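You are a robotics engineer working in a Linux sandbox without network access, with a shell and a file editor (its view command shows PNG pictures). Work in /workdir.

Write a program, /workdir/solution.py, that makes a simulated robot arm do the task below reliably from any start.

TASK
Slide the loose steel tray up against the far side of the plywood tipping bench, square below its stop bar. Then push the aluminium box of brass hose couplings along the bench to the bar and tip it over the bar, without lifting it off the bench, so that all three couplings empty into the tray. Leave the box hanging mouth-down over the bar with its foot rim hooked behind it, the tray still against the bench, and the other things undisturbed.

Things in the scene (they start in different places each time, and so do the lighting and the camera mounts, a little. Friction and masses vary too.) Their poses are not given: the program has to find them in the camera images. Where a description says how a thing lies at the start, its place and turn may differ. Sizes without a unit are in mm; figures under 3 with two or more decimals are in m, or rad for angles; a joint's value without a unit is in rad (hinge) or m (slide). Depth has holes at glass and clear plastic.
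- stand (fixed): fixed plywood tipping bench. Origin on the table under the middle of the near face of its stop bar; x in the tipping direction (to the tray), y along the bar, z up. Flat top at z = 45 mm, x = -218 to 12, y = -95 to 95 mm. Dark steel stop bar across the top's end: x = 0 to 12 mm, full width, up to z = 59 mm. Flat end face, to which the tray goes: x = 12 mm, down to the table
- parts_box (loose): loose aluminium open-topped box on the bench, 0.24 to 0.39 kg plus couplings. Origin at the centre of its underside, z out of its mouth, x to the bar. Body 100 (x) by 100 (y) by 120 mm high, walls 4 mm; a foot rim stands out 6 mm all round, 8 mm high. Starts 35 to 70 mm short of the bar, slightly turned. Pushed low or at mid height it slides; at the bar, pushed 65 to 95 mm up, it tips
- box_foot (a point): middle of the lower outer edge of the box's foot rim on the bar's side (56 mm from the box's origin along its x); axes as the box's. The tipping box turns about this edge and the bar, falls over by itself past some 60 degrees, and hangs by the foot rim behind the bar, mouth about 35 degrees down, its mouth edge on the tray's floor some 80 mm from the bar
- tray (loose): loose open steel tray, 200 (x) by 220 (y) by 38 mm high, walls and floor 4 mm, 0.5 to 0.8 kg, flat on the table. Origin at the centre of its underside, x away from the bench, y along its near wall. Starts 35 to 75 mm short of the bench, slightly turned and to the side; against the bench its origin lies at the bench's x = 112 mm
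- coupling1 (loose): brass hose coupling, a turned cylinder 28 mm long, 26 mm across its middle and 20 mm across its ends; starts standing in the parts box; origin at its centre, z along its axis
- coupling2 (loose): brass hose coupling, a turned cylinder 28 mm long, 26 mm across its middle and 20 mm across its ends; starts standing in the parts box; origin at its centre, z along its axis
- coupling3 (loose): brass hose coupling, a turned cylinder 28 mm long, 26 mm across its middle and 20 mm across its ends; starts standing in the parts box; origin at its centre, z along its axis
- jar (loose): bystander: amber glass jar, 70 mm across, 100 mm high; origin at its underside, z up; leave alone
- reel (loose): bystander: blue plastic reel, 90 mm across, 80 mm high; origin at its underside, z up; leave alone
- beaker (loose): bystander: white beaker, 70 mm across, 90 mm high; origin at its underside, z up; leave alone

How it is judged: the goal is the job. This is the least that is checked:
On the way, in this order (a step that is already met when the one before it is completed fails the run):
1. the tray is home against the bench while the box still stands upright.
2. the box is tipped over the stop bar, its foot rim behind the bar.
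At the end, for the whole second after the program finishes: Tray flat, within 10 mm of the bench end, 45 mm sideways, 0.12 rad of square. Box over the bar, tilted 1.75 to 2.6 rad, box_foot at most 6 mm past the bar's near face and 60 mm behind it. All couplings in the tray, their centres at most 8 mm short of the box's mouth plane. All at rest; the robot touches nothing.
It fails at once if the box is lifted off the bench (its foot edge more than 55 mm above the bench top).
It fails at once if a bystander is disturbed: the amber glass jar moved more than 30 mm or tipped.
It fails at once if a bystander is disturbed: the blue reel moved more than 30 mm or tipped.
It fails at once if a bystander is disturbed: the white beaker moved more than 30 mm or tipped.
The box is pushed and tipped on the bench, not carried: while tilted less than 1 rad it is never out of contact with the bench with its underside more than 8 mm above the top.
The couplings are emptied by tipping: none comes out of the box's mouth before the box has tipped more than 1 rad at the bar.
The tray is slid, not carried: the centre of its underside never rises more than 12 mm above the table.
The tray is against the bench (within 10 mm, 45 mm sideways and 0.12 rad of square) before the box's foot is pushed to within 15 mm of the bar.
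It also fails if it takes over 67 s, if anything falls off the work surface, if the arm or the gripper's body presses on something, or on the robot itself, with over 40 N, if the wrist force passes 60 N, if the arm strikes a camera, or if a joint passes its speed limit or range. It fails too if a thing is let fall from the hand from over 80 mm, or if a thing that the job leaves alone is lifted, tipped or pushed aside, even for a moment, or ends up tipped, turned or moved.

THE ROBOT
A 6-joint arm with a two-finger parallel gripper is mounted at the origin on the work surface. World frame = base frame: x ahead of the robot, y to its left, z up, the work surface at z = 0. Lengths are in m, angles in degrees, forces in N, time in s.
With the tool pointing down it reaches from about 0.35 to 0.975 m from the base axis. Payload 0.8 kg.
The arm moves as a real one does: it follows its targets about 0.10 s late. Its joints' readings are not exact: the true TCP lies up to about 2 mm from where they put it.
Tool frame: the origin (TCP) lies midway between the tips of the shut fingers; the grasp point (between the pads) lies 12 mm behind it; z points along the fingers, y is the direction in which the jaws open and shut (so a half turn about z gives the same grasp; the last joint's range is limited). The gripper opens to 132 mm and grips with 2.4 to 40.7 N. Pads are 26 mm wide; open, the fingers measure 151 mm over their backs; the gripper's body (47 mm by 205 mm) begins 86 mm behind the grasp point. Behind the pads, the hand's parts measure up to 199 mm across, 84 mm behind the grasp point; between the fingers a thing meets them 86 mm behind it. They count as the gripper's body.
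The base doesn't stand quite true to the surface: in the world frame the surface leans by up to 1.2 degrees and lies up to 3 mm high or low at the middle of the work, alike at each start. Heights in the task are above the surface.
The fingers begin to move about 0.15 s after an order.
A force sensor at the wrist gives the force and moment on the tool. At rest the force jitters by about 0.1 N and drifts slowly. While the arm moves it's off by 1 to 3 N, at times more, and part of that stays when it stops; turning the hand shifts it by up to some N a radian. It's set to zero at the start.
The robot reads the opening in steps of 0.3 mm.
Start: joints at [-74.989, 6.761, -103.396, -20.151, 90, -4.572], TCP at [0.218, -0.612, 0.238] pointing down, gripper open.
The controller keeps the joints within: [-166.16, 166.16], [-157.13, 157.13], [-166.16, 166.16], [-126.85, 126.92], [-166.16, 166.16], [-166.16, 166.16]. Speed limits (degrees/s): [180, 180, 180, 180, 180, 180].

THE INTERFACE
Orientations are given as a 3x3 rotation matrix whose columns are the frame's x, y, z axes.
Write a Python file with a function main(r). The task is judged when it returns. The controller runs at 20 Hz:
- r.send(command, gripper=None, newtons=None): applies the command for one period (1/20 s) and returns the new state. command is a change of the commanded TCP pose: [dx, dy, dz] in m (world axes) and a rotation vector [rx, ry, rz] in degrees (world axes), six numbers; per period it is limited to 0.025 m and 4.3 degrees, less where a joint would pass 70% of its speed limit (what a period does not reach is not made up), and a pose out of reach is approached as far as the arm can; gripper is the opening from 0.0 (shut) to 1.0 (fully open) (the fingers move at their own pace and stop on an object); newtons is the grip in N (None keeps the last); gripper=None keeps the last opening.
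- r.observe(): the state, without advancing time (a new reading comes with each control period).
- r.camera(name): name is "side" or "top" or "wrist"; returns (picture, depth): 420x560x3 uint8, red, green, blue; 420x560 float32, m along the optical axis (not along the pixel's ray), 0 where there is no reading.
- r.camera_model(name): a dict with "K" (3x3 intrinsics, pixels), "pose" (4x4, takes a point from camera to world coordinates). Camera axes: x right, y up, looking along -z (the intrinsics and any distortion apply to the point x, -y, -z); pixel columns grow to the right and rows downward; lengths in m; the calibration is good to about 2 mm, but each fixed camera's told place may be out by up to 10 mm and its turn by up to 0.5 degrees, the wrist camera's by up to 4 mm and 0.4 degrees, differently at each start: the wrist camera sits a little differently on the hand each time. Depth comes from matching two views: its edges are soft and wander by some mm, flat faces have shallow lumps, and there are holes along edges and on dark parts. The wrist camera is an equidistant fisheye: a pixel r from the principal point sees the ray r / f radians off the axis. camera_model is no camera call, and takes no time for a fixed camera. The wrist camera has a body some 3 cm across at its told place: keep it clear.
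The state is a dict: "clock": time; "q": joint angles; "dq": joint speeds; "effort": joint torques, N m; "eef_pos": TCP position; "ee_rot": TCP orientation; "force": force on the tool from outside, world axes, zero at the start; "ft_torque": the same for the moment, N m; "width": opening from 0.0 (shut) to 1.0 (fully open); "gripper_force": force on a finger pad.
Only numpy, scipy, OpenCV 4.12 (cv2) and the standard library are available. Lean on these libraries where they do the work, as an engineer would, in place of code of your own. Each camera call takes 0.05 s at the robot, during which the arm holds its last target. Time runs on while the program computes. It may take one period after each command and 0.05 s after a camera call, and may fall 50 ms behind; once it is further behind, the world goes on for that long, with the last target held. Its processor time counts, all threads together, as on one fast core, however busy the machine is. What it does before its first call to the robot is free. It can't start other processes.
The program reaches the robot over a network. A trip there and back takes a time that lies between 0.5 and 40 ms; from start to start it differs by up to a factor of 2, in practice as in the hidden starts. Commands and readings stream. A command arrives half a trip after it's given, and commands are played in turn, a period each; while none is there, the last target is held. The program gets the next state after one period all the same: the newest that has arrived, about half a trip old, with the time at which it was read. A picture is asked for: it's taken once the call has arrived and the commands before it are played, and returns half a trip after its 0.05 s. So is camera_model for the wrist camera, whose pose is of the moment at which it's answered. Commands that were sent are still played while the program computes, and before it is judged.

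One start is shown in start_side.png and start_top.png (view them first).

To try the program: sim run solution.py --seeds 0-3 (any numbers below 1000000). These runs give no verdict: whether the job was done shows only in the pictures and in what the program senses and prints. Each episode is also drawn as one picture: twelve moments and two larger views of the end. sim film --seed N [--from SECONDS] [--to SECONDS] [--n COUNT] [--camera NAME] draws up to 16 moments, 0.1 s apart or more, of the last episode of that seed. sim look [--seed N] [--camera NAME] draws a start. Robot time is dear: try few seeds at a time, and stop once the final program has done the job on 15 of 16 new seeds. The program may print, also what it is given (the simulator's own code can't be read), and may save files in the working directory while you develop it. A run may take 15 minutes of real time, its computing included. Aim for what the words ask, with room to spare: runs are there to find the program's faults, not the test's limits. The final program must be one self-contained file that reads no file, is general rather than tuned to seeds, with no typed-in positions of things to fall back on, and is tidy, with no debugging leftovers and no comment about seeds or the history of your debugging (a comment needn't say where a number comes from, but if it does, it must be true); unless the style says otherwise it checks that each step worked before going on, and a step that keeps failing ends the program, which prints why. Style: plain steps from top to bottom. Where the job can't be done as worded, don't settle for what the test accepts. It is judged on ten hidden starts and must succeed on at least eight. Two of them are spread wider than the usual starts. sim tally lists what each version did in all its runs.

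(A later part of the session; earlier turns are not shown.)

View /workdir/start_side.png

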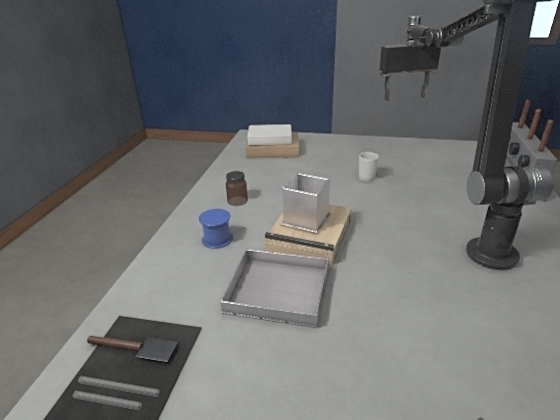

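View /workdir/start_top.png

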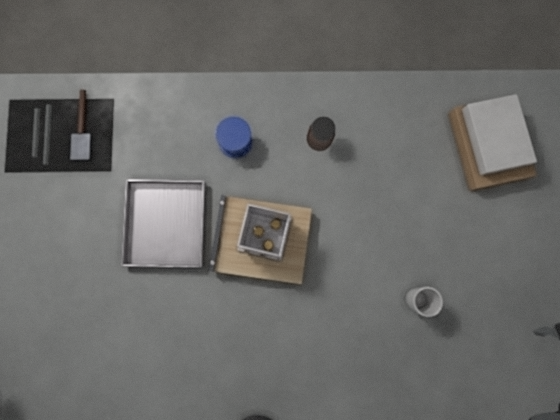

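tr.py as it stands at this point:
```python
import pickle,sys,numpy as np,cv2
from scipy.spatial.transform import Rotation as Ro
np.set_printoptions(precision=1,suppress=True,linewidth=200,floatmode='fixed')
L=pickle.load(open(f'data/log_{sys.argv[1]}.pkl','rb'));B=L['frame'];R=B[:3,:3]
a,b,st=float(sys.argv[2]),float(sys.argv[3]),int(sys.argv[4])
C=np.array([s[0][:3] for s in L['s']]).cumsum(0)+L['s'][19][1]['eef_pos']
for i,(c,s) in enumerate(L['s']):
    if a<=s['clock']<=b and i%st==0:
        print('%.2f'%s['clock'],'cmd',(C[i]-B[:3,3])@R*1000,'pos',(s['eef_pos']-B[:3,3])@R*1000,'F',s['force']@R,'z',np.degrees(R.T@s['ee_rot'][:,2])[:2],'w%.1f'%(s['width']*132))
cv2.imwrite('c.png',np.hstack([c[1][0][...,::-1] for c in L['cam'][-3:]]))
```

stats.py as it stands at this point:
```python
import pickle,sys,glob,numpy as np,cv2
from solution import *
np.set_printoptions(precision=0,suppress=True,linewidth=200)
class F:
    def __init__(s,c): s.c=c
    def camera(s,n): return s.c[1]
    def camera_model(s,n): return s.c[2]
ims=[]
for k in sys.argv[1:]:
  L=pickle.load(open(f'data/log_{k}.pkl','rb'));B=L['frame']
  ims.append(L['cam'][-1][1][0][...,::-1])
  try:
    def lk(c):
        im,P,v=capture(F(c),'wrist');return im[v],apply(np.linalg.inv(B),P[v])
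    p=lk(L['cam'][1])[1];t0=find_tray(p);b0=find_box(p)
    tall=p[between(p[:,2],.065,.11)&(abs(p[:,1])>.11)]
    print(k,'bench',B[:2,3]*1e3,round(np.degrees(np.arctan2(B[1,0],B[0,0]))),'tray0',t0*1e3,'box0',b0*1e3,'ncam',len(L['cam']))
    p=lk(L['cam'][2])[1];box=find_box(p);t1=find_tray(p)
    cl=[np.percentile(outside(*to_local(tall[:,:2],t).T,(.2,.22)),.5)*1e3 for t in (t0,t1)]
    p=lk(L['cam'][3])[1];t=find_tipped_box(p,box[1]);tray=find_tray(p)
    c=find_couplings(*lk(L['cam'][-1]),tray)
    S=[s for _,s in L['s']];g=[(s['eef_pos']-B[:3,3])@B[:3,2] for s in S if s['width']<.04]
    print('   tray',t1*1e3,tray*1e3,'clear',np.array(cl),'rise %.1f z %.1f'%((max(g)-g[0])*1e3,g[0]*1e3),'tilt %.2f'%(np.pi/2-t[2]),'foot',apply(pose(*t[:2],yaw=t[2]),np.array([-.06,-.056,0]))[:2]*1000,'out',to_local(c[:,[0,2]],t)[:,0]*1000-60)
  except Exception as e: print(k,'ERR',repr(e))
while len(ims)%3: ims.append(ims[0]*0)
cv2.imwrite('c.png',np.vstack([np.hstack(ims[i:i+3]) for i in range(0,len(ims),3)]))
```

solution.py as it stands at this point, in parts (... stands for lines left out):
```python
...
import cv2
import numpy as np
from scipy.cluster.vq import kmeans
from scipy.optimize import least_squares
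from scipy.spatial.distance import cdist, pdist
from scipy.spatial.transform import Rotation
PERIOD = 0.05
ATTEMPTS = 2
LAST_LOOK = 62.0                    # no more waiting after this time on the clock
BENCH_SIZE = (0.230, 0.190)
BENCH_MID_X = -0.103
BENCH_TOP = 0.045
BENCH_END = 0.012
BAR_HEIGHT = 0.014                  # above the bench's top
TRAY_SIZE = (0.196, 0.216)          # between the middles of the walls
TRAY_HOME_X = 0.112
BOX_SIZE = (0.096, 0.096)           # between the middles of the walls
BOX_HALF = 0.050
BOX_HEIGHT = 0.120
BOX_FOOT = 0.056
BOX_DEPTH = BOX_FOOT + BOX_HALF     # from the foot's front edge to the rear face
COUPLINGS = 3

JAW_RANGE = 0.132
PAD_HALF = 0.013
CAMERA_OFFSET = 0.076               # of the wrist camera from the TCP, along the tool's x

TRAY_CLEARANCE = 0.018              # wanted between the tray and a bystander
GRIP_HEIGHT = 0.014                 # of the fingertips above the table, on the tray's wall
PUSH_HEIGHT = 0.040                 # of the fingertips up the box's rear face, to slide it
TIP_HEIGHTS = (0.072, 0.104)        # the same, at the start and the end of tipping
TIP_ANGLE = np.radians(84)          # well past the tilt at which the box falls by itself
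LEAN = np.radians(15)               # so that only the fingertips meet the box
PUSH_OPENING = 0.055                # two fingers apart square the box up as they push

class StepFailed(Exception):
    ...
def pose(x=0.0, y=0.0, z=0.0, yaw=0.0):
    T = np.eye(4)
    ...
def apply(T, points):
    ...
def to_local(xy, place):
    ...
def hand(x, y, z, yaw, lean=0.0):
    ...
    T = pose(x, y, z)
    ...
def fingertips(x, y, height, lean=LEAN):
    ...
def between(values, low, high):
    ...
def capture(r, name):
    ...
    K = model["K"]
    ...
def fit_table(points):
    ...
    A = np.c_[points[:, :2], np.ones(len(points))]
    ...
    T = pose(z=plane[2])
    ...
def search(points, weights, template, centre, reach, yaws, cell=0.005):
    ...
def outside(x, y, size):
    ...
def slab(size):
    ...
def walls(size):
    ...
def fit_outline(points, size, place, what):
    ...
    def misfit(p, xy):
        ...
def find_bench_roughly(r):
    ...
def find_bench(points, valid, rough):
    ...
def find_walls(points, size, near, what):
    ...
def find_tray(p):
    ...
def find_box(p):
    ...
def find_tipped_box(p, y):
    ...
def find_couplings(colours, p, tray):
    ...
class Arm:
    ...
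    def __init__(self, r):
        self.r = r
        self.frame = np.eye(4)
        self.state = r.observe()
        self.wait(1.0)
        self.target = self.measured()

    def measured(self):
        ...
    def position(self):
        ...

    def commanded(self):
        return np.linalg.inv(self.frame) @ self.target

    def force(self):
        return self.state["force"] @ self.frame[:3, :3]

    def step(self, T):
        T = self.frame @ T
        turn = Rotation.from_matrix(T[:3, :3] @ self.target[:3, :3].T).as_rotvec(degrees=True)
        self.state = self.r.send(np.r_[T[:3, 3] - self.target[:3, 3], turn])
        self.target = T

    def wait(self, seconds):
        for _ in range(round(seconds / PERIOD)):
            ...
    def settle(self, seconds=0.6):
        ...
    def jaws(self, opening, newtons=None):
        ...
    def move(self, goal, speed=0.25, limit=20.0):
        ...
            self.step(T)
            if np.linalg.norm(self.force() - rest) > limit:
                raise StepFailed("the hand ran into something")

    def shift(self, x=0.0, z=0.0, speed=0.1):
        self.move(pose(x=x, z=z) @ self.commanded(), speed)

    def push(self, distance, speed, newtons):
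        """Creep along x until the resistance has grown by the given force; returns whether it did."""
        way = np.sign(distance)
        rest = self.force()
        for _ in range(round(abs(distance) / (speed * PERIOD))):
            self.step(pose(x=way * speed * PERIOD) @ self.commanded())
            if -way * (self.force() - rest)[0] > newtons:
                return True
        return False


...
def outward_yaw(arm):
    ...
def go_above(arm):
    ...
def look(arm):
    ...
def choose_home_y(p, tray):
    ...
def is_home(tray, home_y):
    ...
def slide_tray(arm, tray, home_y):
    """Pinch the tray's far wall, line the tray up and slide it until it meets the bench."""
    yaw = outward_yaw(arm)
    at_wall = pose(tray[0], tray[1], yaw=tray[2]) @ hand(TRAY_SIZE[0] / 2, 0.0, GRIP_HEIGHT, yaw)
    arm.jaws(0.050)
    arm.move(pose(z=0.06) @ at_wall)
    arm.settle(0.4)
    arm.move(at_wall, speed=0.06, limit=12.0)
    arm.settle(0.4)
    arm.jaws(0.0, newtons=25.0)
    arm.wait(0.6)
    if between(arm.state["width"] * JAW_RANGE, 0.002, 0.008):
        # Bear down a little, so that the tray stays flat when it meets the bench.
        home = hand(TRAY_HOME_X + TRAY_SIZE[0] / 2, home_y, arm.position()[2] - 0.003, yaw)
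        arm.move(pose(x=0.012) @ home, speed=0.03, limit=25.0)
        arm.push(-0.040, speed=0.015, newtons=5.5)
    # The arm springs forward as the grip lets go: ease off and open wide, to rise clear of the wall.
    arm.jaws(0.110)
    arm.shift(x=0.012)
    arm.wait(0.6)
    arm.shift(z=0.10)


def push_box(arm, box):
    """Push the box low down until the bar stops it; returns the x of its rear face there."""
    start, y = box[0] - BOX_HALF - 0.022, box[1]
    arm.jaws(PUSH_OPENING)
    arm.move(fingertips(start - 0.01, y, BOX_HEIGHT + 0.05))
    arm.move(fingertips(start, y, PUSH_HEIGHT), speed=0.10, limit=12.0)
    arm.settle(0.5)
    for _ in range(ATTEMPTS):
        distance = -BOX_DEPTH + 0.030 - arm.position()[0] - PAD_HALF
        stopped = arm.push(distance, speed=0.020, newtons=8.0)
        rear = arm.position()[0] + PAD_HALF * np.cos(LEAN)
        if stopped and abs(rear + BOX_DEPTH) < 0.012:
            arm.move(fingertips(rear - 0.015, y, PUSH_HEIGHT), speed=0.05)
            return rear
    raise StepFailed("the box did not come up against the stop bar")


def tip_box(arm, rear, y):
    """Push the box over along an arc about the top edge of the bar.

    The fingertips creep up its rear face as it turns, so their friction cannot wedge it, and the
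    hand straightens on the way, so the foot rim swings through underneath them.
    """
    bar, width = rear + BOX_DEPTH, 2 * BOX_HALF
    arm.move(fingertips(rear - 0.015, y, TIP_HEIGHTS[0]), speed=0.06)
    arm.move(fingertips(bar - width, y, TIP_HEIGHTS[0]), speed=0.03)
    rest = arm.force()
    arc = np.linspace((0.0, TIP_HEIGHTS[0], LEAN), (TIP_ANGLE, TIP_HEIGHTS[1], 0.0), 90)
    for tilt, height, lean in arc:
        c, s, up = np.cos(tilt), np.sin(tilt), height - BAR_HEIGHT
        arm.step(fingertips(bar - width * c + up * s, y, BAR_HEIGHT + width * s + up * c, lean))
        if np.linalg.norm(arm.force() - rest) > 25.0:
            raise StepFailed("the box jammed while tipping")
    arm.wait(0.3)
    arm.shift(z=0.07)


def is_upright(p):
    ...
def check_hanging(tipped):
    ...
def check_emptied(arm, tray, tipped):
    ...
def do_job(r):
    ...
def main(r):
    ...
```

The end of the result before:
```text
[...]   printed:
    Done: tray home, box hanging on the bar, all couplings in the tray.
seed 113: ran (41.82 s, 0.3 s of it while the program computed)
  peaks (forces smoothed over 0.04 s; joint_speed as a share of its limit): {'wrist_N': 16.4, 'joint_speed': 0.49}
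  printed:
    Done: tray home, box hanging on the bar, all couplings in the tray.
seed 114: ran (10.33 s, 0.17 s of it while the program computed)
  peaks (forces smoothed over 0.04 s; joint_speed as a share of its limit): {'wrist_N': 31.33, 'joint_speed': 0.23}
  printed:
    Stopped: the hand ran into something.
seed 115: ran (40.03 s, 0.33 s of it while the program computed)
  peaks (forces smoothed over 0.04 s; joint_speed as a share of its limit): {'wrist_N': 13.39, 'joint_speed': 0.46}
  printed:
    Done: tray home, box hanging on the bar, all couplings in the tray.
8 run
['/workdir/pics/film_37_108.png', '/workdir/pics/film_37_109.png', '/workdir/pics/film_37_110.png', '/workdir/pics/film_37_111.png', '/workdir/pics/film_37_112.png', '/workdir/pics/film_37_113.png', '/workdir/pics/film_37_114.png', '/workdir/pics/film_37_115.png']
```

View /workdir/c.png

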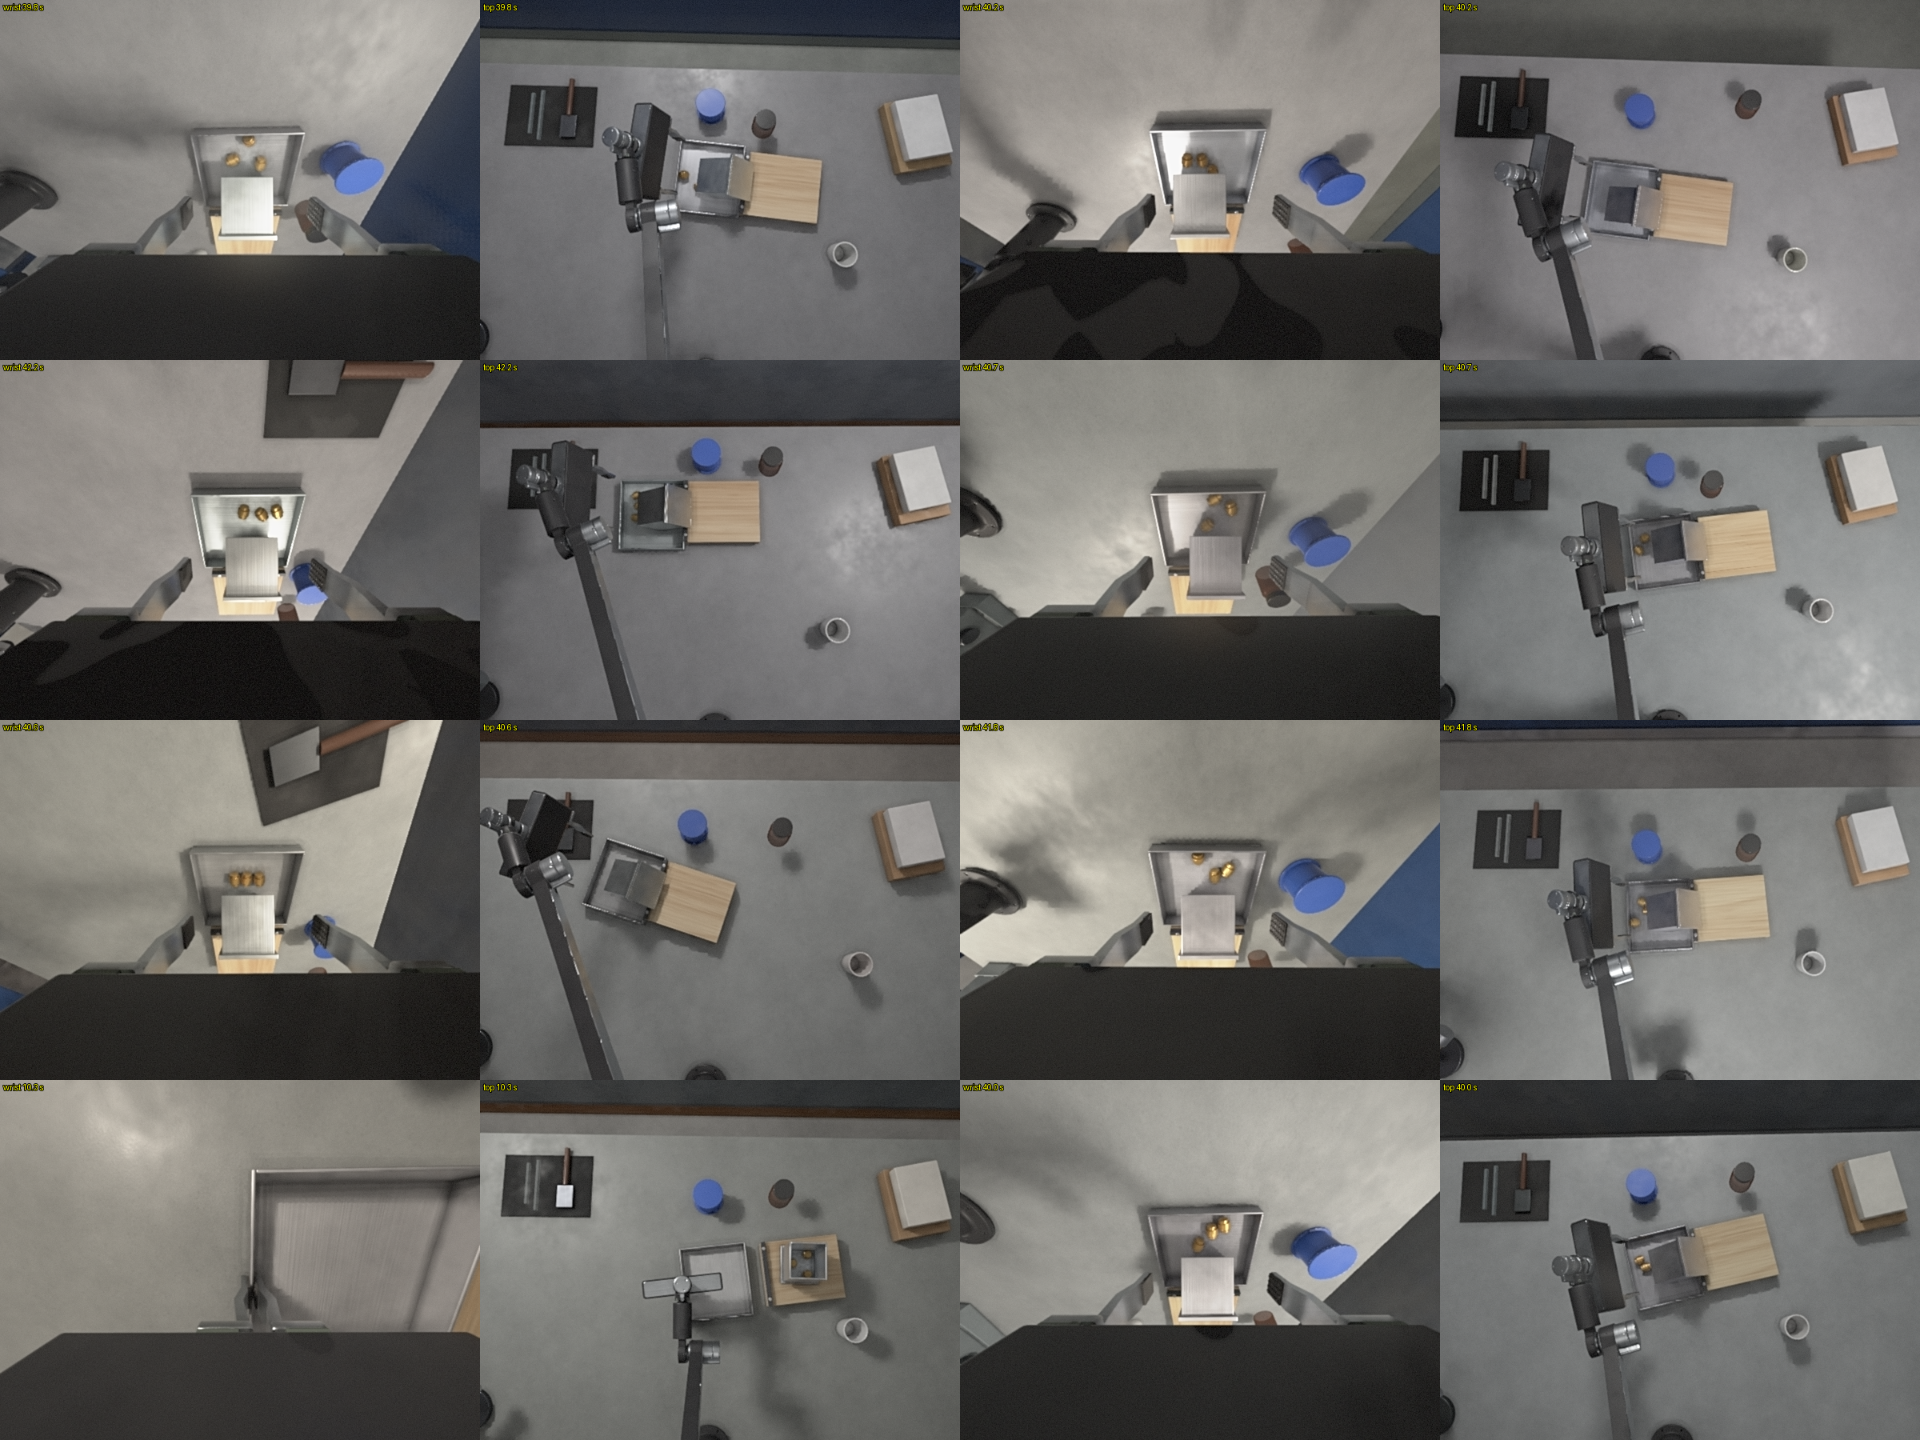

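```bash
cd /workdir; sim run dev.py --seeds 114 | tee out.txt; python3 tr.py $(grep ' log ' out.txt | awk '{print $2}') 7 12 2; for k in 385973 379566; do python3 tr.py $k 8.5 14 4; echo; done
```

```text
seed 114: ran (10.33 s, 0.17 s of it while the program computed)
  peaks (forces smoothed over 0.04 s; joint_speed as a share of its limit): {'wrist_N': 31.33, 'joint_speed': 0.23}
  printed:
    Stopped: the hand ran into something.
    log 400107
seed 114 drawn, picture: /workdir/pics/film_38_114.png
1 run
7.07 cmd [270.3   8.0  14.0] pos [265.9  12.2  16.5] F [ 0.6  0.7 -0.3] z [-0.3 -0.8] w50.1
7.17 cmd [270.3   8.0  14.0] pos [265.8  11.7  16.7] F [0.8 0.3 0.0] z [-0.4 -0.9] w50.1
7.27 cmd [270.3   8.0  14.0] pos [265.9  11.9  16.6] F [0.8 0.5 0.0] z [-0.4 -0.8] w50.1
7.37 cmd [270.3   8.0  14.0] pos [265.9  11.7  16.7] F [ 0.9  0.3 -0.1] z [-0.4 -0.9] w50.1
7.47 cmd [270.3   8.0  14.0] pos [265.9  11.9  16.6] F [ 0.7  0.6 -0.1] z [-0.3 -0.8] w50.1
7.57 cmd [270.3   8.0  14.0] pos [265.9  11.8  16.7] F [ 0.7  0.4 -0.0] z [-0.4 -0.9] w47.7
7.67 cmd [270.3   8.0  14.0] pos [265.9  11.8  16.6] F [ 0.8  0.5 -0.2] z [-0.4 -0.9] w31.0
7.77 cmd [270.3   8.0  14.0] pos [270.6  11.7  16.6] F [3.3 1.0 0.1] z [ 0.7 -0.9] w10.9
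7.87 cmd [270.3   8.0  14.0] pos [273.3  11.6  16.6] F [ 5.9  0.3 -0.3] z [ 1.2 -0.9] w4.1
7.97 cmd [270.3   8.0  14.0] pos [272.4  11.6  16.6] F [ 5.4  0.3 -0.4] z [ 1.0 -0.9] w4.1
8.07 cmd [270.1   8.0  14.0] pos [272.5  11.6  16.6] F [ 5.2  0.6 -0.2] z [ 1.1 -0.9] w4.1
8.17 cmd [269.1   7.8  14.0] pos [272.5  11.6  16.6] F [5.5 0.5 0.1] z [ 1.1 -0.9] w4.1
8.27 cmd [267.3   7.5  14.0] pos [272.2  11.7  16.6] F [ 6.1  0.4 -0.5] z [ 1.0 -0.9] w4.1
8.37 cmd [264.7   7.1  14.0] pos [270.9  11.6  16.6] F [6.5 2.1 2.1] z [ 1.0 -0.9] w4.1
8.47 cmd [261.5   6.5  13.9] pos [271.0  11.6  16.6] F [7.6 5.2 6.3] z [ 1.4 -0.9] w4.1
8.57 cmd [257.8   5.9  13.9] pos [271.1  11.5  16.5] F [ 9.1  8.5 10.4] z [ 2.0 -1.0] w4.4
8.67 cmd [253.7   5.2  13.9] pos [270.8  11.1  16.5] F [10.4  6.4  8.9] z [ 2.5 -1.1] w4.4
8.77 cmd [249.4   4.5  13.8] pos [261.0   9.9  16.6] F [7.2 1.1 5.3] z [ 1.3 -1.1] w4.1
8.87 cmd [245.0   3.8  13.8] pos [260.0   9.6  16.5] F [ 9.4  6.8 12.3] z [ 2.1 -1.1] w4.4
8.97 cmd [240.7   3.1  13.8] pos [260.2   9.6  16.4] F [11.7 11.1 18.8] z [ 2.9 -1.2] w4.4
8.59 cmd [275.9  -7.2  14.0] pos [277.5  -3.2  16.3] F [ 2.7  0.7 -0.1] z [ 0.3 -0.9] w3.8
8.79 cmd [270.6  -6.5  13.9] pos [276.3  -3.3  16.3] F [ 6.2 -0.4 -0.1] z [ 0.6 -1.0] w3.8
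8.99 cmd [263.3  -5.5  13.8] pos [267.4  -2.9  16.3] F [ 5.6 -0.4  2.2] z [ 0.4 -1.0] w3.8
9.19 cmd [254.8  -4.4  13.7] pos [259.7  -2.6  16.3] F [ 6.5 -0.6  3.5] z [ 0.5 -1.1] w3.8
9.39 cmd [245.9  -3.2  13.6] pos [251.2  -2.0  16.2] F [ 6.9 -0.4  3.7] z [ 0.5 -1.1] w3.8
9.59 cmd [237.3  -2.1  13.5] pos [242.1  -1.0  16.2] F [ 6.4 -0.4  4.5] z [ 0.5 -1.2] w3.8
9.79 cmd [230.0  -1.1  13.4] pos [233.9   0.0  16.2] F [ 6.4 -0.7  4.9] z [ 0.5 -1.2] w3.8
9.99 cmd [224.7  -0.4  13.4] pos [227.4   0.8  16.2] F [ 6.4 -1.3  5.0] z [ 0.5 -1.2] w3.8
10.19 cmd [222.1  -0.0  13.3] pos [223.3   1.3  16.2] F [ 6.5 -0.7  5.0] z [ 0.4 -1.2] w3.8
10.39 cmd [219.7   0.0  13.3] pos [222.1   1.4  16.2] F [ 7.3 -0.9  5.1] z [ 0.6 -1.2] w3.8
10.59 cmd [216.8   0.0  13.3] pos [219.0   1.8  16.2] F [ 6.9 -0.6  5.2] z [ 0.5 -1.2] w3.8
10.79 cmd [213.8   0.0  13.3] pos [216.4   2.1  16.1] F [ 7.2 -0.2  5.3] z [ 0.5 -1.2] w3.8
10.99 cmd [210.8   0.0  13.3] pos [216.3   2.1  16.1] F [8.8 0.9 7.3] z [ 1.0 -1.3] w4.1
11.19 cmd [207.8   0.0  13.3] pos [216.4   2.1  16.1] F [10.2  2.2  8.8] z [ 1.5 -1.4] w4.1
11.39 cmd [204.8   0.0  13.3] pos [216.5   2.0  16.1] F [11.9  3.0 10.2] z [ 2.0 -1.5] w4.1
11.59 cmd [207.3   0.0  13.3] pos [215.4   2.0  15.9] F [ 9.6 -0.5  4.9] z [ 2.0 -1.5] w6.5
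11.79 cmd [214.2   0.0  13.3] pos [196.7   8.7  13.6] F [ 0.4  1.1 -0.5] z [-2.1 -0.1] w43.3
11.99 cmd [216.8   0.0  13.3] pos [198.3   8.4  13.5] F [-0.3  0.8 -0.4] z [-1.5 -0.2] w84.4
12.19 cmd [216.8   0.0  13.3] pos [211.5   6.3  13.4] F [ 0.8  0.6 -0.3] z [-0.5 -0.5] w109.2
12.39 cmd [216.8   0.0  13.3] pos [215.8   5.2  14.5] F [ 1.0  0.2 -0.6] z [-0.6 -0.6] w110.0
12.59 cmd [216.8   0.0  14.0] pos [217.0   4.6  15.0] F [ 0.6  0.4 -0.4] z [-0.2 -0.7] w110.0
12.79 cmd [216.8   0.0  28.9] pos [217.1   5.3  20.9] F [ 0.1  0.0 -0.9] z [-0.2 -0.7] w110.0
12.99 cmd [216.8   0.0  55.8] pos [216.8   8.3  40.3] F [ 0.5  0.5 -0.5] z [-0.2 -0.4] w110.0
13.19 cmd [216.8   0.0  85.1] pos [216.4   7.8  69.6] F [ 1.2  0.6 -0.2] z [-0.2 -0.5] w110.0
13.39 cmd [216.8   0.0 107.2] pos [216.3   7.5  96.7] F [ 0.9  0.3 -0.2] z [-0.2 -0.6] w110.0
13.59 cmd [216.8   0.0 113.3] pos [215.7   5.5 113.5] F [ 0.6  0.4 -0.1] z [-0.2 -0.8] w110.0
13.79 cmd [201.0   6.1 128.3] pos [210.2   8.6 117.3] F [ 1.4 -0.0 -1.8] z [-0.1 -0.4] w119.8
13.99 cmd [161.9  21.2 165.4] pos [180.3  17.9 145.8] F [ 1.5  0.9 -0.9] z [-0.3 -0.7] w131.8

8.60 cmd [254.9   8.0  14.0] pos [259.3  13.2  17.2] F [4.1 1.4 1.6] z [ 1.3 -0.5] w4.1
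8.80 cmd [249.3   6.6  14.0] pos [259.4  13.2  17.2] F [5.3 2.7 3.1] z [ 1.7 -0.4] w4.1
9.00 cmd [241.3   4.7  14.1] pos [259.5  13.3  17.1] F [7.3 6.7 8.5] z [ 3.0 -0.1] w4.4
9.20 cmd [232.9   2.6  14.2] pos [249.2   9.5  17.2] F [4.9 3.7 7.0] z [ 2.5 -0.4] w4.4
9.40 cmd [225.9   0.9  14.2] pos [243.1   7.6  17.1] F [7.6 4.2 6.1] z [ 3.0 -0.3] w4.4
9.60 cmd [222.2   0.0  14.2] pos [237.4   6.1  17.1] F [7.6 4.2 6.5] z [ 3.0 -0.4] w4.4
9.80 cmd [219.8  -0.0  14.2] pos [234.5   5.4  17.2] F [7.4 3.5 6.6] z [ 2.9 -0.4] w4.4
10.00 cmd [216.8  -0.0  14.2] pos [231.0   5.1  17.2] F [7.1 3.0 5.6] z [ 2.8 -0.5] w4.4
10.20 cmd [213.8  -0.0  14.2] pos [227.8   4.9  17.1] F [7.0 2.7 5.4] z [ 2.7 -0.5] w4.4
10.40 cmd [210.8  -0.0  14.2] pos [224.7   4.7  17.2] F [7.1 2.4 5.4] z [ 2.7 -0.5] w4.4
10.60 cmd [207.8  -0.0  14.2] pos [221.5   4.5  17.2] F [7.3 2.0 4.6] z [ 2.6 -0.5] w4.4
10.80 cmd [204.8  -0.0  14.2] pos [218.4   4.3  17.1] F [7.0 1.8 4.6] z [ 2.6 -0.6] w4.4
11.00 cmd [201.8  -0.0  14.2] pos [215.2   4.2  17.1] F [7.1 1.8 4.7] z [ 2.6 -0.6] w4.4
11.20 cmd [198.8  -0.0  14.2] pos [215.2   4.2  17.2] F [ 9.4 -0.9  0.9] z [ 3.2 -0.5] w4.4
11.40 cmd [195.8  -0.0  14.2] pos [215.2   4.2  17.3] F [11.0 -2.5 -0.5] z [ 3.8 -0.5] w4.6
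11.60 cmd [192.8  -0.0  14.2] pos [215.3   4.1  17.7] F [12.1 -2.9 -1.2] z [ 4.4 -0.5] w4.6
11.80 cmd [191.6  -0.0  14.2] pos [215.3   4.0  18.2] F [13.5 -3.0 -1.0] z [ 4.9 -0.5] w4.9
12.00 cmd [197.3  -0.0  14.2] pos [205.5   4.1  16.6] F [5.2 1.1 3.6] z [ 2.8 -0.6] w24.0
12.20 cmd [202.9  -0.0  14.2] pos [190.4   4.9  14.5] F [-0.7  1.7  0.1] z [-1.0 -0.6] w64.3
12.40 cmd [203.3  -0.0  14.2] pos [193.5   5.5  14.4] F [-0.6  0.6 -0.5] z [-0.7 -0.5] w104.3
12.60 cmd [203.3  -0.0  14.2] pos [197.2   6.0  14.6] F [-0.8  0.5 -0.2] z [-0.4 -0.5] w110.0
12.80 cmd [203.3  -0.0  14.2] pos [199.2   6.1  14.8] F [-0.6  0.5 -0.1] z [-0.2 -0.6] w110.0
13.00 cmd [203.3  -0.0  20.3] pos [199.4   6.1  15.8] F [-0.8  1.1 -0.4] z [-0.2 -0.5] w110.0
13.20 cmd [203.3  -0.0  42.4] pos [199.3   4.9  31.4] F [-1.0  0.5 -0.4] z [-0.3 -0.7] w110.0
13.40 cmd [203.3  -0.0  71.7] pos [199.4   4.8  58.1] F [-1.5  0.8  0.5] z [-0.2 -0.7] w110.0
13.60 cmd [203.3  -0.0  98.6] pos [199.5   4.7  87.3] F [-1.1  0.7  0.2] z [-0.2 -0.8] w110.0
13.80 cmd [203.3  -0.0 113.5] pos [199.6   4.6 109.7] F [-0.8  0.9 -0.2] z [-0.2 -0.9] w110.0
14.00 cmd [199.0   1.8 118.6] pos [199.2   4.8 116.4] F [-0.9  0.3 -0.5] z [-0.3 -0.8] w110.0
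```

```bash
cd /workdir; python3 - <<'E'
s=open('solution.py').read()
def rep(a,b):
    global s
    assert s.count(a)==1,a
    s=s.replace(a,b)
rep('''        self.frame = np.eye(4)
''','''        self.frame = np.eye(4)
        self.keep_fz(None)
''')
rep('''        return np.linalg.inv(self.frame) @ self.target
''','''        return pose(z=-self.give) @ np.linalg.inv(self.frame) @ self.target
''')
rep('''    def step(self, T):
        T = self.frame @ T
''','''    def keep_fz(self, newtons):
        """Let the hand give way up and down to keep this vertical force on it (None: stop that)."""
        self.fz, self.give = newtons, 0.0

    def step(self, T):
        if self.fz is not None:
            self.give = np.clip(self.give + GIVE_RATE * PERIOD * (self.force()[2] - self.fz), -0.006, 0.006)
        T = self.frame @ pose(z=self.give) @ T
''')
rep("GRIP_HEIGHT = ","GIVE_RATE = 0.002                   # m/s upwards per N of unwanted vertical force\nGRIP_HEIGHT = ")
rep('''    def push(self, distance, speed, newtons):
        """Creep along x until the resistance has grown by the given force; returns whether it did."""
        way = np.sign(distance)
        rest = self.force()
''','''    def push(self, distance, speed, rest, newtons):
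        """Creep along x until the force is this far from its rest value; returns whether it got there."""
        way = np.sign(distance)
''')
rep("speed=0.020, newtons=8.0","speed=0.020, rest=arm.force(), newtons=8.0")
rep('''    arm.jaws(0.0, newtons=25.0)
''','''    rest = arm.force()
    arm.jaws(0.0, newtons=25.0)
''')
a=s.index("        # Bear down a little");b=s.index("    # The arm springs")
s=s[:a]+'''        # Pressing down would wedge the tray on the table and pulling up would lift it.
        arm.keep_fz(rest[2] + 0.5)
        home = hand(TRAY_HOME_X + TRAY_SIZE[0] / 2, home_y, arm.position()[2], yaw)
        arm.move(pose(x=0.012) @ home, speed=0.02, limit=30.0)
        arm.push(-0.045, speed=0.015, rest=rest, newtons=12.0)
        arm.keep_fz(None)
'''+s[b:]
open('solution.py','w').write(s)
E
cat solution.py wrap.txt > dev.py; sim run dev.py --seeds 114,101,15 | tee out.txt | grep -v drawn; K=$(grep ' log ' out.txt | awk '{print $2}'); python3 stats.py $K; for k in $K; do python3 tr.py $k 8 15 4; echo; done
```

```text
seed 114: ran (40.15 s, 0.33 s of it while the program computed)
  peaks (forces smoothed over 0.04 s; joint_speed as a share of its limit): {'wrist_N': 23.07, 'joint_speed': 0.45}
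  printed:
    Done: tray home, box hanging on the bar, all couplings in the tray.
    log 400107
seed 101: ran (39.68 s, 0.37 s of it while the program computed)
  peaks (forces smoothed over 0.04 s; joint_speed as a share of its limit): {'wrist_N': 15.24, 'joint_speed': 0.49}
  printed:
    Done: tray home, box hanging on the bar, all couplings in the tray.
    log 379566
seed 15: ran (41.71 s, 0.28 s of it while the program computed)
  peaks (forces smoothed over 0.04 s; joint_speed as a share of its limit): {'wrist_N': 12.87, 'joint_speed': 0.55}
  printed:
    Done: tray home, box hanging on the bar, all couplings in the tray.
    log 375921
3 run
400107 bench [ 513. -175.] 98 tray0 [172.   8.  -0.] box0 [ -91.  -12. -144.] ncam 6
   tray [114.   2. -14.] [113.   2. -13.] clear [183. 176.] rise 2.0 z 16.6 tilt 2.21 foot [-11.  70.] out [50. 47. 53.]
379566 bench [454. -48.] 95 tray0 [159.  14. -56.] box0 [-90. -10.  36.] ncam 6
   tray [111.  -0. -14.] [111.  -0. -13.] clear [43. 58.] rise 1.1 z 17.2 tilt 2.22 foot [-13.  71.] out [55. 59. 39.]
375921 bench [508. 128.] 73 tray0 [171. -16. -39.] box0 [-107.   15.  111.] ncam 6
   tray [113.   2.  14.] [112.   2.   6.] clear [69. 50.] rise 2.3 z 17.3 tilt 2.24 foot [-14.  74.] out [45. 35. 47.]
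8.17 cmd [269.7   7.9  13.9] pos [272.5  11.6  16.6] F [5.6 0.5 0.1] z [ 1.1 -0.9] w4.1
8.37 cmd [267.6   7.6  13.8] pos [271.1  11.6  16.6] F [6.3 2.0 2.3] z [ 0.7 -0.9] w4.1
8.57 cmd [264.1   7.0  15.3] pos [271.1  11.6  16.6] F [7.6 4.5 5.3] z [ 1.2 -0.9] w4.1
8.77 cmd [259.5   6.2  17.9] pos [270.8  11.6  16.6] F [9.9 0.5 2.1] z [ 1.8 -0.8] w4.1
8.97 cmd [254.1   5.3  18.4] pos [258.9  12.6  16.6] F [ 6.0 -0.4 -0.0] z [ 0.5 -0.5] w3.8
9.17 cmd [248.3   4.4  18.4] pos [250.3  13.3  16.6] F [ 5.2  0.5 -1.1] z [ 0.1 -0.3] w3.8
9.37 cmd [242.5   3.4  17.7] pos [241.5  12.8  16.8] F [ 3.2  0.3 -3.8] z [-0.2 -0.2] w3.8
9.57 cmd [236.8   2.4  16.0] pos [234.2  10.5  18.2] F [ 2.0  0.9 -5.3] z [-0.4 -0.4] w3.8
9.77 cmd [231.6   1.6  14.0] pos [228.8   7.7  17.2] F [ 2.1  0.5 -4.8] z [-0.4 -0.6] w3.8
9.97 cmd [227.2   0.9  15.1] pos [227.4   7.0  16.5] F [ 7.0 16.0 15.9] z [-0.1 -0.8] w3.8
10.17 cmd [224.0   0.3  18.5] pos [219.5   6.1  17.7] F [ 0.3  0.8 -5.4] z [-0.8 -0.5] w4.1
10.37 cmd [222.2   0.0  16.2] pos [217.7   5.4  18.4] F [ 1.1  0.7 -6.1] z [-0.6 -0.5] w4.1
10.57 cmd [220.5   0.0  13.6] pos [217.2   4.1  18.6] F [ 1.5  1.3 -5.5] z [-0.5 -0.9] w4.1
10.77 cmd [217.5   0.0  11.6] pos [216.1   3.4  16.6] F [4.0 5.1 0.9] z [-0.2 -1.0] w3.8
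10.97 cmd [214.5   0.0  15.3] pos [216.2   3.3  16.5] F [ 7.6 12.9 11.8] z [ 0.2 -1.1] w3.8
11.17 cmd [211.5   0.0  16.0] pos [215.5   3.6  16.7] F [ 7.4  2.9 -1.8] z [ 0.6 -0.9] w4.1
11.37 cmd [208.5   0.0  15.3] pos [215.6   3.6  16.6] F [ 9.3  3.3 -1.0] z [ 1.1 -1.0] w4.1
11.57 cmd [205.5   0.0  14.9] pos [215.7   3.6  16.5] F [10.4  4.2 -0.0] z [ 1.7 -1.1] w4.1
11.77 cmd [202.5   0.0  15.0] pos [215.7   3.6  16.5] F [11.7  6.0  2.2] z [ 2.2 -1.1] w4.4
11.97 cmd [199.5   0.0  15.9] pos [215.8   3.5  16.5] F [13.0  6.9  3.3] z [ 2.7 -1.2] w4.4
12.17 cmd [202.1   0.0  15.9] pos [214.8   3.3  16.5] F [11.5  4.2 -1.0] z [ 2.8 -1.2] w6.8
12.37 cmd [208.9   0.0  15.9] pos [195.3   0.9  20.6] F [ 1.1  1.5 -0.1] z [-1.6 -1.2] w43.6
12.57 cmd [211.5   0.0  15.9] pos [195.2   0.5  20.9] F [ 0.8  1.2 -0.4] z [-1.5 -1.1] w84.7
12.77 cmd [211.5   0.0  15.9] pos [204.6  -0.6  21.3] F [0.6 0.2 0.1] z [-0.5 -1.3] w109.2
12.97 cmd [211.5   0.0  15.9] pos [209.8   2.0  19.5] F [ 0.7  0.1 -0.2] z [-0.4 -1.0] w110.0
13.17 cmd [211.5   0.0  16.6] pos [210.5   3.3  18.7] F [ 0.7  0.6 -0.1] z [-0.5 -0.9] w110.0
13.37 cmd [211.5   0.0  31.5] pos [211.0   4.9  23.8] F [ 0.7  0.4 -0.4] z [-0.4 -0.7] w110.0
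13.57 cmd [211.5   0.0  58.4] pos [211.4   9.4  42.1] F [ 0.8  0.9 -0.5] z [-0.2 -0.3] w110.0
13.77 cmd [211.5   0.0  87.7] pos [211.3   9.8  70.4] F [ 0.7  0.3 -0.4] z [-0.2 -0.3] w110.0
13.97 cmd [211.5   0.0 109.8] pos [211.3   9.5  97.1] F [1.0 0.6 0.2] z [-0.2 -0.3] w110.0
14.17 cmd [211.5   0.0 115.9] pos [210.4   7.5 113.7] F [ 0.9  0.5 -0.2] z [-0.2 -0.6] w110.0
14.37 cmd [194.8   6.6 131.9] pos [204.5   9.2 119.7] F [ 1.2  0.2 -0.7] z [-0.1 -0.4] w119.8
14.57 cmd [153.9  22.8 171.2] pos [173.5  19.3 149.5] F [ 0.9  0.9 -1.0] z [-0.2 -0.6] w131.8
14.77 cmd [102.7  43.2 220.5] pos [125.9  37.6 195.2] F [ 1.4  1.0 -0.7] z [-0.3 -0.7] w132.1
14.97 cmd [ 55.0  62.1 266.4] pos [ 74.0  57.9 244.6] F [ 1.1 -0.5 -0.2] z [-0.6 -0.6] w132.1

8.00 cmd [256.4   8.4  14.0] pos [251.9  11.8  16.7] F [-0.6  0.7  0.1] z [-0.4 -0.8] w47.7
8.20 cmd [256.4   8.4  14.0] pos [257.2  12.6  17.1] F [ 2.6  1.0 -0.1] z [ 0.8 -0.6] w10.9
8.40 cmd [256.4   8.4  14.0] pos [259.3  13.3  17.2] F [4.5 1.0 0.5] z [ 1.2 -0.5] w4.1
8.60 cmd [255.7   8.2  14.2] pos [259.3  13.2  17.2] F [4.1 1.4 1.6] z [ 1.3 -0.5] w4.1
8.80 cmd [253.0   7.5  14.6] pos [259.3  13.2  17.2] F [4.5 1.6 1.3] z [ 1.3 -0.5] w4.1
9.00 cmd [248.7   6.5  15.6] pos [259.4  13.3  17.2] F [5.5 3.4 4.5] z [ 1.9 -0.4] w4.1
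9.20 cmd [243.4   5.2  17.0] pos [252.0  12.1  17.2] F [4.2 1.8 1.4] z [ 1.4 -0.3] w4.1
9.40 cmd [237.8   3.8  17.6] pos [246.0  11.6  17.2] F [4.3 2.4 0.9] z [ 1.3 -0.2] w4.1
9.60 cmd [232.2   2.5  18.2] pos [239.6  10.6  17.2] F [4.1 2.4 0.6] z [ 1.2 -0.2] w4.1
9.80 cmd [227.4   1.3  18.4] pos [230.0   9.2  17.2] F [2.6 2.2 0.2] z [ 0.4 -0.2] w3.8
10.00 cmd [223.8   0.4  17.7] pos [221.5   8.1  17.3] F [ 1.0  1.6 -4.4] z [-0.2 -0.2] w3.8
10.20 cmd [222.1   0.0  15.8] pos [218.0   6.3  17.7] F [ 0.4  1.1 -4.9] z [-0.2 -0.4] w3.8
10.40 cmd [219.8  -0.0  13.5] pos [216.4   4.4  18.1] F [ 0.3  1.1 -4.8] z [-0.2 -0.8] w3.8
10.60 cmd [216.8  -0.0  12.4] pos [215.5   3.4  17.2] F [ 0.4 11.3  9.4] z [-0.0 -1.0] w3.8
10.80 cmd [213.8   0.0  15.9] pos [215.5   3.4  17.2] F [ 3.9  3.5 -1.1] z [ 0.4 -0.9] w3.8
11.00 cmd [210.8  -0.0  14.8] pos [213.6   2.8  18.0] F [ 5.2  0.5 -3.2] z [ 0.7 -0.9] w3.8
11.20 cmd [207.8  -0.0  13.4] pos [213.7   2.8  17.9] F [ 7.1  1.2 -2.2] z [ 1.2 -0.9] w4.1
11.40 cmd [204.8  -0.0  12.2] pos [213.7   2.5  18.0] F [ 8.4  0.9 -2.0] z [ 1.8 -1.0] w4.1
11.60 cmd [201.8  -0.0  11.2] pos [213.8   2.5  18.0] F [ 9.5  1.1 -2.1] z [ 2.4 -1.0] w4.4
11.80 cmd [198.8  -0.0  11.2] pos [213.8   2.5  17.9] F [11.0  1.2 -1.6] z [ 2.9 -1.0] w4.4
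12.00 cmd [199.2  -0.0  11.2] pos [213.9   2.5  17.9] F [12.1  0.8 -1.8] z [ 3.3 -1.0] w4.4
12.20 cmd [205.8  -0.0  11.2] pos [198.8   1.1  17.0] F [1.6 3.7 0.8] z [-0.2 -1.3] w33.5
12.40 cmd [210.0  -0.0  11.2] pos [195.0   1.1  15.3] F [-0.7  0.5 -0.4] z [-1.0 -1.2] w74.3
12.60 cmd [210.0  -0.0  11.2] pos [202.7   3.9  13.5] F [-0.2  0.6 -0.1] z [-0.2 -0.8] w107.8
12.80 cmd [210.0  -0.0  11.2] pos [206.0   5.1  13.0] F [-0.5  0.7 -0.1] z [-0.2 -0.7] w110.0
13.00 cmd [210.0  -0.0  11.2] pos [206.4   5.3  12.8] F [-0.9  1.1 -0.1] z [-0.3 -0.7] w110.0
13.20 cmd [210.0  -0.0  21.6] pos [206.1   6.5  13.4] F [-0.9  0.6 -0.6] z [-0.3 -0.3] w110.0
13.40 cmd [210.0  -0.0  46.4] pos [205.3   4.9  32.7] F [-1.4  0.7  0.5] z [-0.3 -0.5] w110.0
13.60 cmd [210.0  -0.0  76.0] pos [205.4   5.0  60.7] F [-1.1  0.7  0.1] z [-0.3 -0.5] w110.0
13.80 cmd [210.0  -0.0 100.8] pos [205.5   4.8  89.2] F [-0.8  0.9 -0.4] z [-0.3 -0.6] w110.0
14.00 cmd [210.0  -0.0 111.2] pos [205.6   4.6 108.5] F [-1.0  0.7 -0.2] z [-0.3 -0.7] w110.0
14.20 cmd [200.4   3.9 120.8] pos [204.9   6.4 113.4] F [-0.3  0.8 -1.0] z [-0.3 -0.5] w112.5
14.40 cmd [164.5  18.2 156.4] pos [184.3  12.9 140.2] F [-1.5 -0.6  0.0] z [-0.7 -1.0] w131.5
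14.60 cmd [115.0  38.0 205.6] pos [140.8  32.8 180.4] F [-1.1  1.1 -0.0] z [-0.6 -0.6] w132.1
14.80 cmd [ 65.5  57.8 254.8] pos [ 90.5  52.1 231.3] F [-0.1  1.5 -0.4] z [-0.4 -0.8] w132.1
15.00 cmd [ 29.6  72.1 290.4] pos [ 42.5  70.0 275.9] F [-0.1  0.3 -1.1] z [-1.1 -0.7] w132.1

8.17 cmd [268.7 -19.3  15.7] pos [263.2 -17.4  22.9] F [0.0 0.5 0.7] z [-0.4 -0.8] w50.1
8.37 cmd [268.7 -19.3  14.0] pos [263.1 -17.3  16.5] F [-0.2  0.6  0.1] z [-0.4 -0.8] w50.1
8.57 cmd [268.7 -19.3  14.0] pos [263.3 -17.5  16.6] F [-0.4  0.6  0.1] z [-0.4 -0.8] w50.1
8.77 cmd [268.7 -19.3  14.0] pos [263.3 -17.5  16.6] F [-0.4  0.6  0.3] z [-0.4 -0.8] w50.1
8.97 cmd [268.7 -19.3  14.0] pos [263.3 -17.5  16.6] F [-0.3  0.6  0.3] z [-0.4 -0.8] w31.0
9.17 cmd [268.7 -19.3  14.0] pos [265.2 -16.4  17.3] F [ 0.1 -1.1  0.1] z [-0.3 -0.9] w3.8
9.37 cmd [268.7 -19.3  14.0] pos [265.2 -16.4  17.3] F [-0.0 -0.1  1.0] z [-0.3 -0.9] w3.8
9.57 cmd [267.5 -18.8  14.4] pos [265.2 -16.4  17.3] F [ 1.1 -0.6  1.6] z [-0.1 -0.8] w3.8
9.77 cmd [264.9 -17.7  14.9] pos [265.1 -16.2  17.3] F [ 3.0 -2.4  3.2] z [-0.0 -0.9] w3.8
9.97 cmd [261.2 -16.2  16.3] pos [261.5 -12.3  17.3] F [ 2.8 -2.3  3.4] z [-0.3 -0.8] w3.8
10.17 cmd [256.6 -14.3  17.3] pos [255.9  -8.8  17.3] F [ 2.6 -0.5  1.7] z [-0.4 -0.5] w3.8
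10.37 cmd [251.5 -12.2  17.9] pos [248.4  -7.9  17.3] F [2.4 0.5 0.4] z [-0.6 -0.4] w3.8
10.57 cmd [246.0  -9.9  17.9] pos [241.3  -7.3  17.4] F [ 2.0  0.3 -0.9] z [-0.7 -0.5] w3.8
10.77 cmd [240.6  -7.7  17.4] pos [235.3  -5.9  17.4] F [ 1.1  0.1 -2.0] z [-0.7 -0.5] w3.8
10.97 cmd [235.4  -5.5  16.5] pos [230.5  -4.0  17.4] F [ 1.1  0.6 -2.7] z [-0.6 -0.6] w3.8
11.17 cmd [230.6  -3.6  15.4] pos [226.6  -2.1  17.5] F [ 1.1  0.4 -2.4] z [-0.5 -0.7] w3.8
11.37 cmd [226.7  -1.9  14.4] pos [223.2  -0.6  17.5] F [ 0.8  0.0 -2.2] z [-0.3 -0.8] w3.8
11.57 cmd [223.8  -0.7  13.5] pos [220.6   0.4  17.5] F [ 1.8 -0.0 -1.1] z [-0.2 -0.8] w3.8
11.77 cmd [222.2  -0.1  13.0] pos [219.0   1.1  17.4] F [ 2.0 -0.3 -0.1] z [-0.1 -0.9] w3.8
11.97 cmd [220.5  -0.0  12.8] pos [218.5   1.4  17.5] F [ 2.8 -0.2  1.0] z [ 0.0 -0.9] w3.8
12.17 cmd [217.5   0.0  13.0] pos [216.0   1.8  17.4] F [2.8 0.4 2.0] z [ 0.0 -0.9] w3.8
12.37 cmd [214.5   0.0  13.7] pos [212.6   1.9  17.4] F [3.7 0.5 2.9] z [-0.0 -0.9] w3.8
12.57 cmd [211.5   0.0  14.4] pos [210.1   2.8  17.5] F [5.2 0.0 1.8] z [ 0.1 -0.7] w3.8
12.77 cmd [208.5   0.0  14.4] pos [209.3   4.4  17.6] F [ 8.5 -1.3 -1.9] z [ 0.3 -0.5] w3.8
12.97 cmd [205.5  -0.0  13.3] pos [209.4   4.5  18.4] F [10.3 -2.1 -1.7] z [ 0.8 -0.6] w3.8
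13.17 cmd [202.5  -0.0  12.4] pos [209.4   4.5  19.2] F [12.2 -2.5 -1.2] z [ 1.2 -0.6] w3.8
13.37 cmd [205.1  -0.0  12.4] pos [208.4   4.5  19.0] F [11.6 -2.8 -2.2] z [ 1.3 -0.6] w6.3
13.57 cmd [211.9  -0.0  12.4] pos [191.4  -1.1  12.9] F [-1.1  1.1 -0.9] z [-1.9 -1.6] w43.0
13.77 cmd [214.5   0.0  12.4] pos [196.2  -4.3  13.6] F [-0.5  0.5 -0.2] z [-1.2 -1.2] w84.1
13.97 cmd [214.5   0.0  12.4] pos [208.3   3.4  14.3] F [ 0.1  1.3 -0.3] z [-0.3 -0.6] w109.2
14.17 cmd [214.5   0.0  12.4] pos [212.2   6.2  14.5] F [ 0.1  0.7 -0.2] z [-0.3 -0.7] w110.0
14.37 cmd [214.5   0.0  13.1] pos [211.6   5.0  14.6] F [0.0 0.6 0.3] z [-0.2 -0.7] w110.0
14.57 cmd [214.5   0.0  28.0] pos [209.4   6.7  14.9] F [-0.8  0.9 -0.5] z [-0.7 -0.3] w110.0
14.77 cmd [214.5   0.0  54.9] pos [210.8   4.6  40.0] F [-0.8  0.2 -0.3] z [-0.4 -0.6] w110.0
14.97 cmd [214.5   0.0  84.2] pos [210.1   3.0  71.0] F [-0.5 -0.2  0.4] z [-0.3 -0.8] w110.0
```

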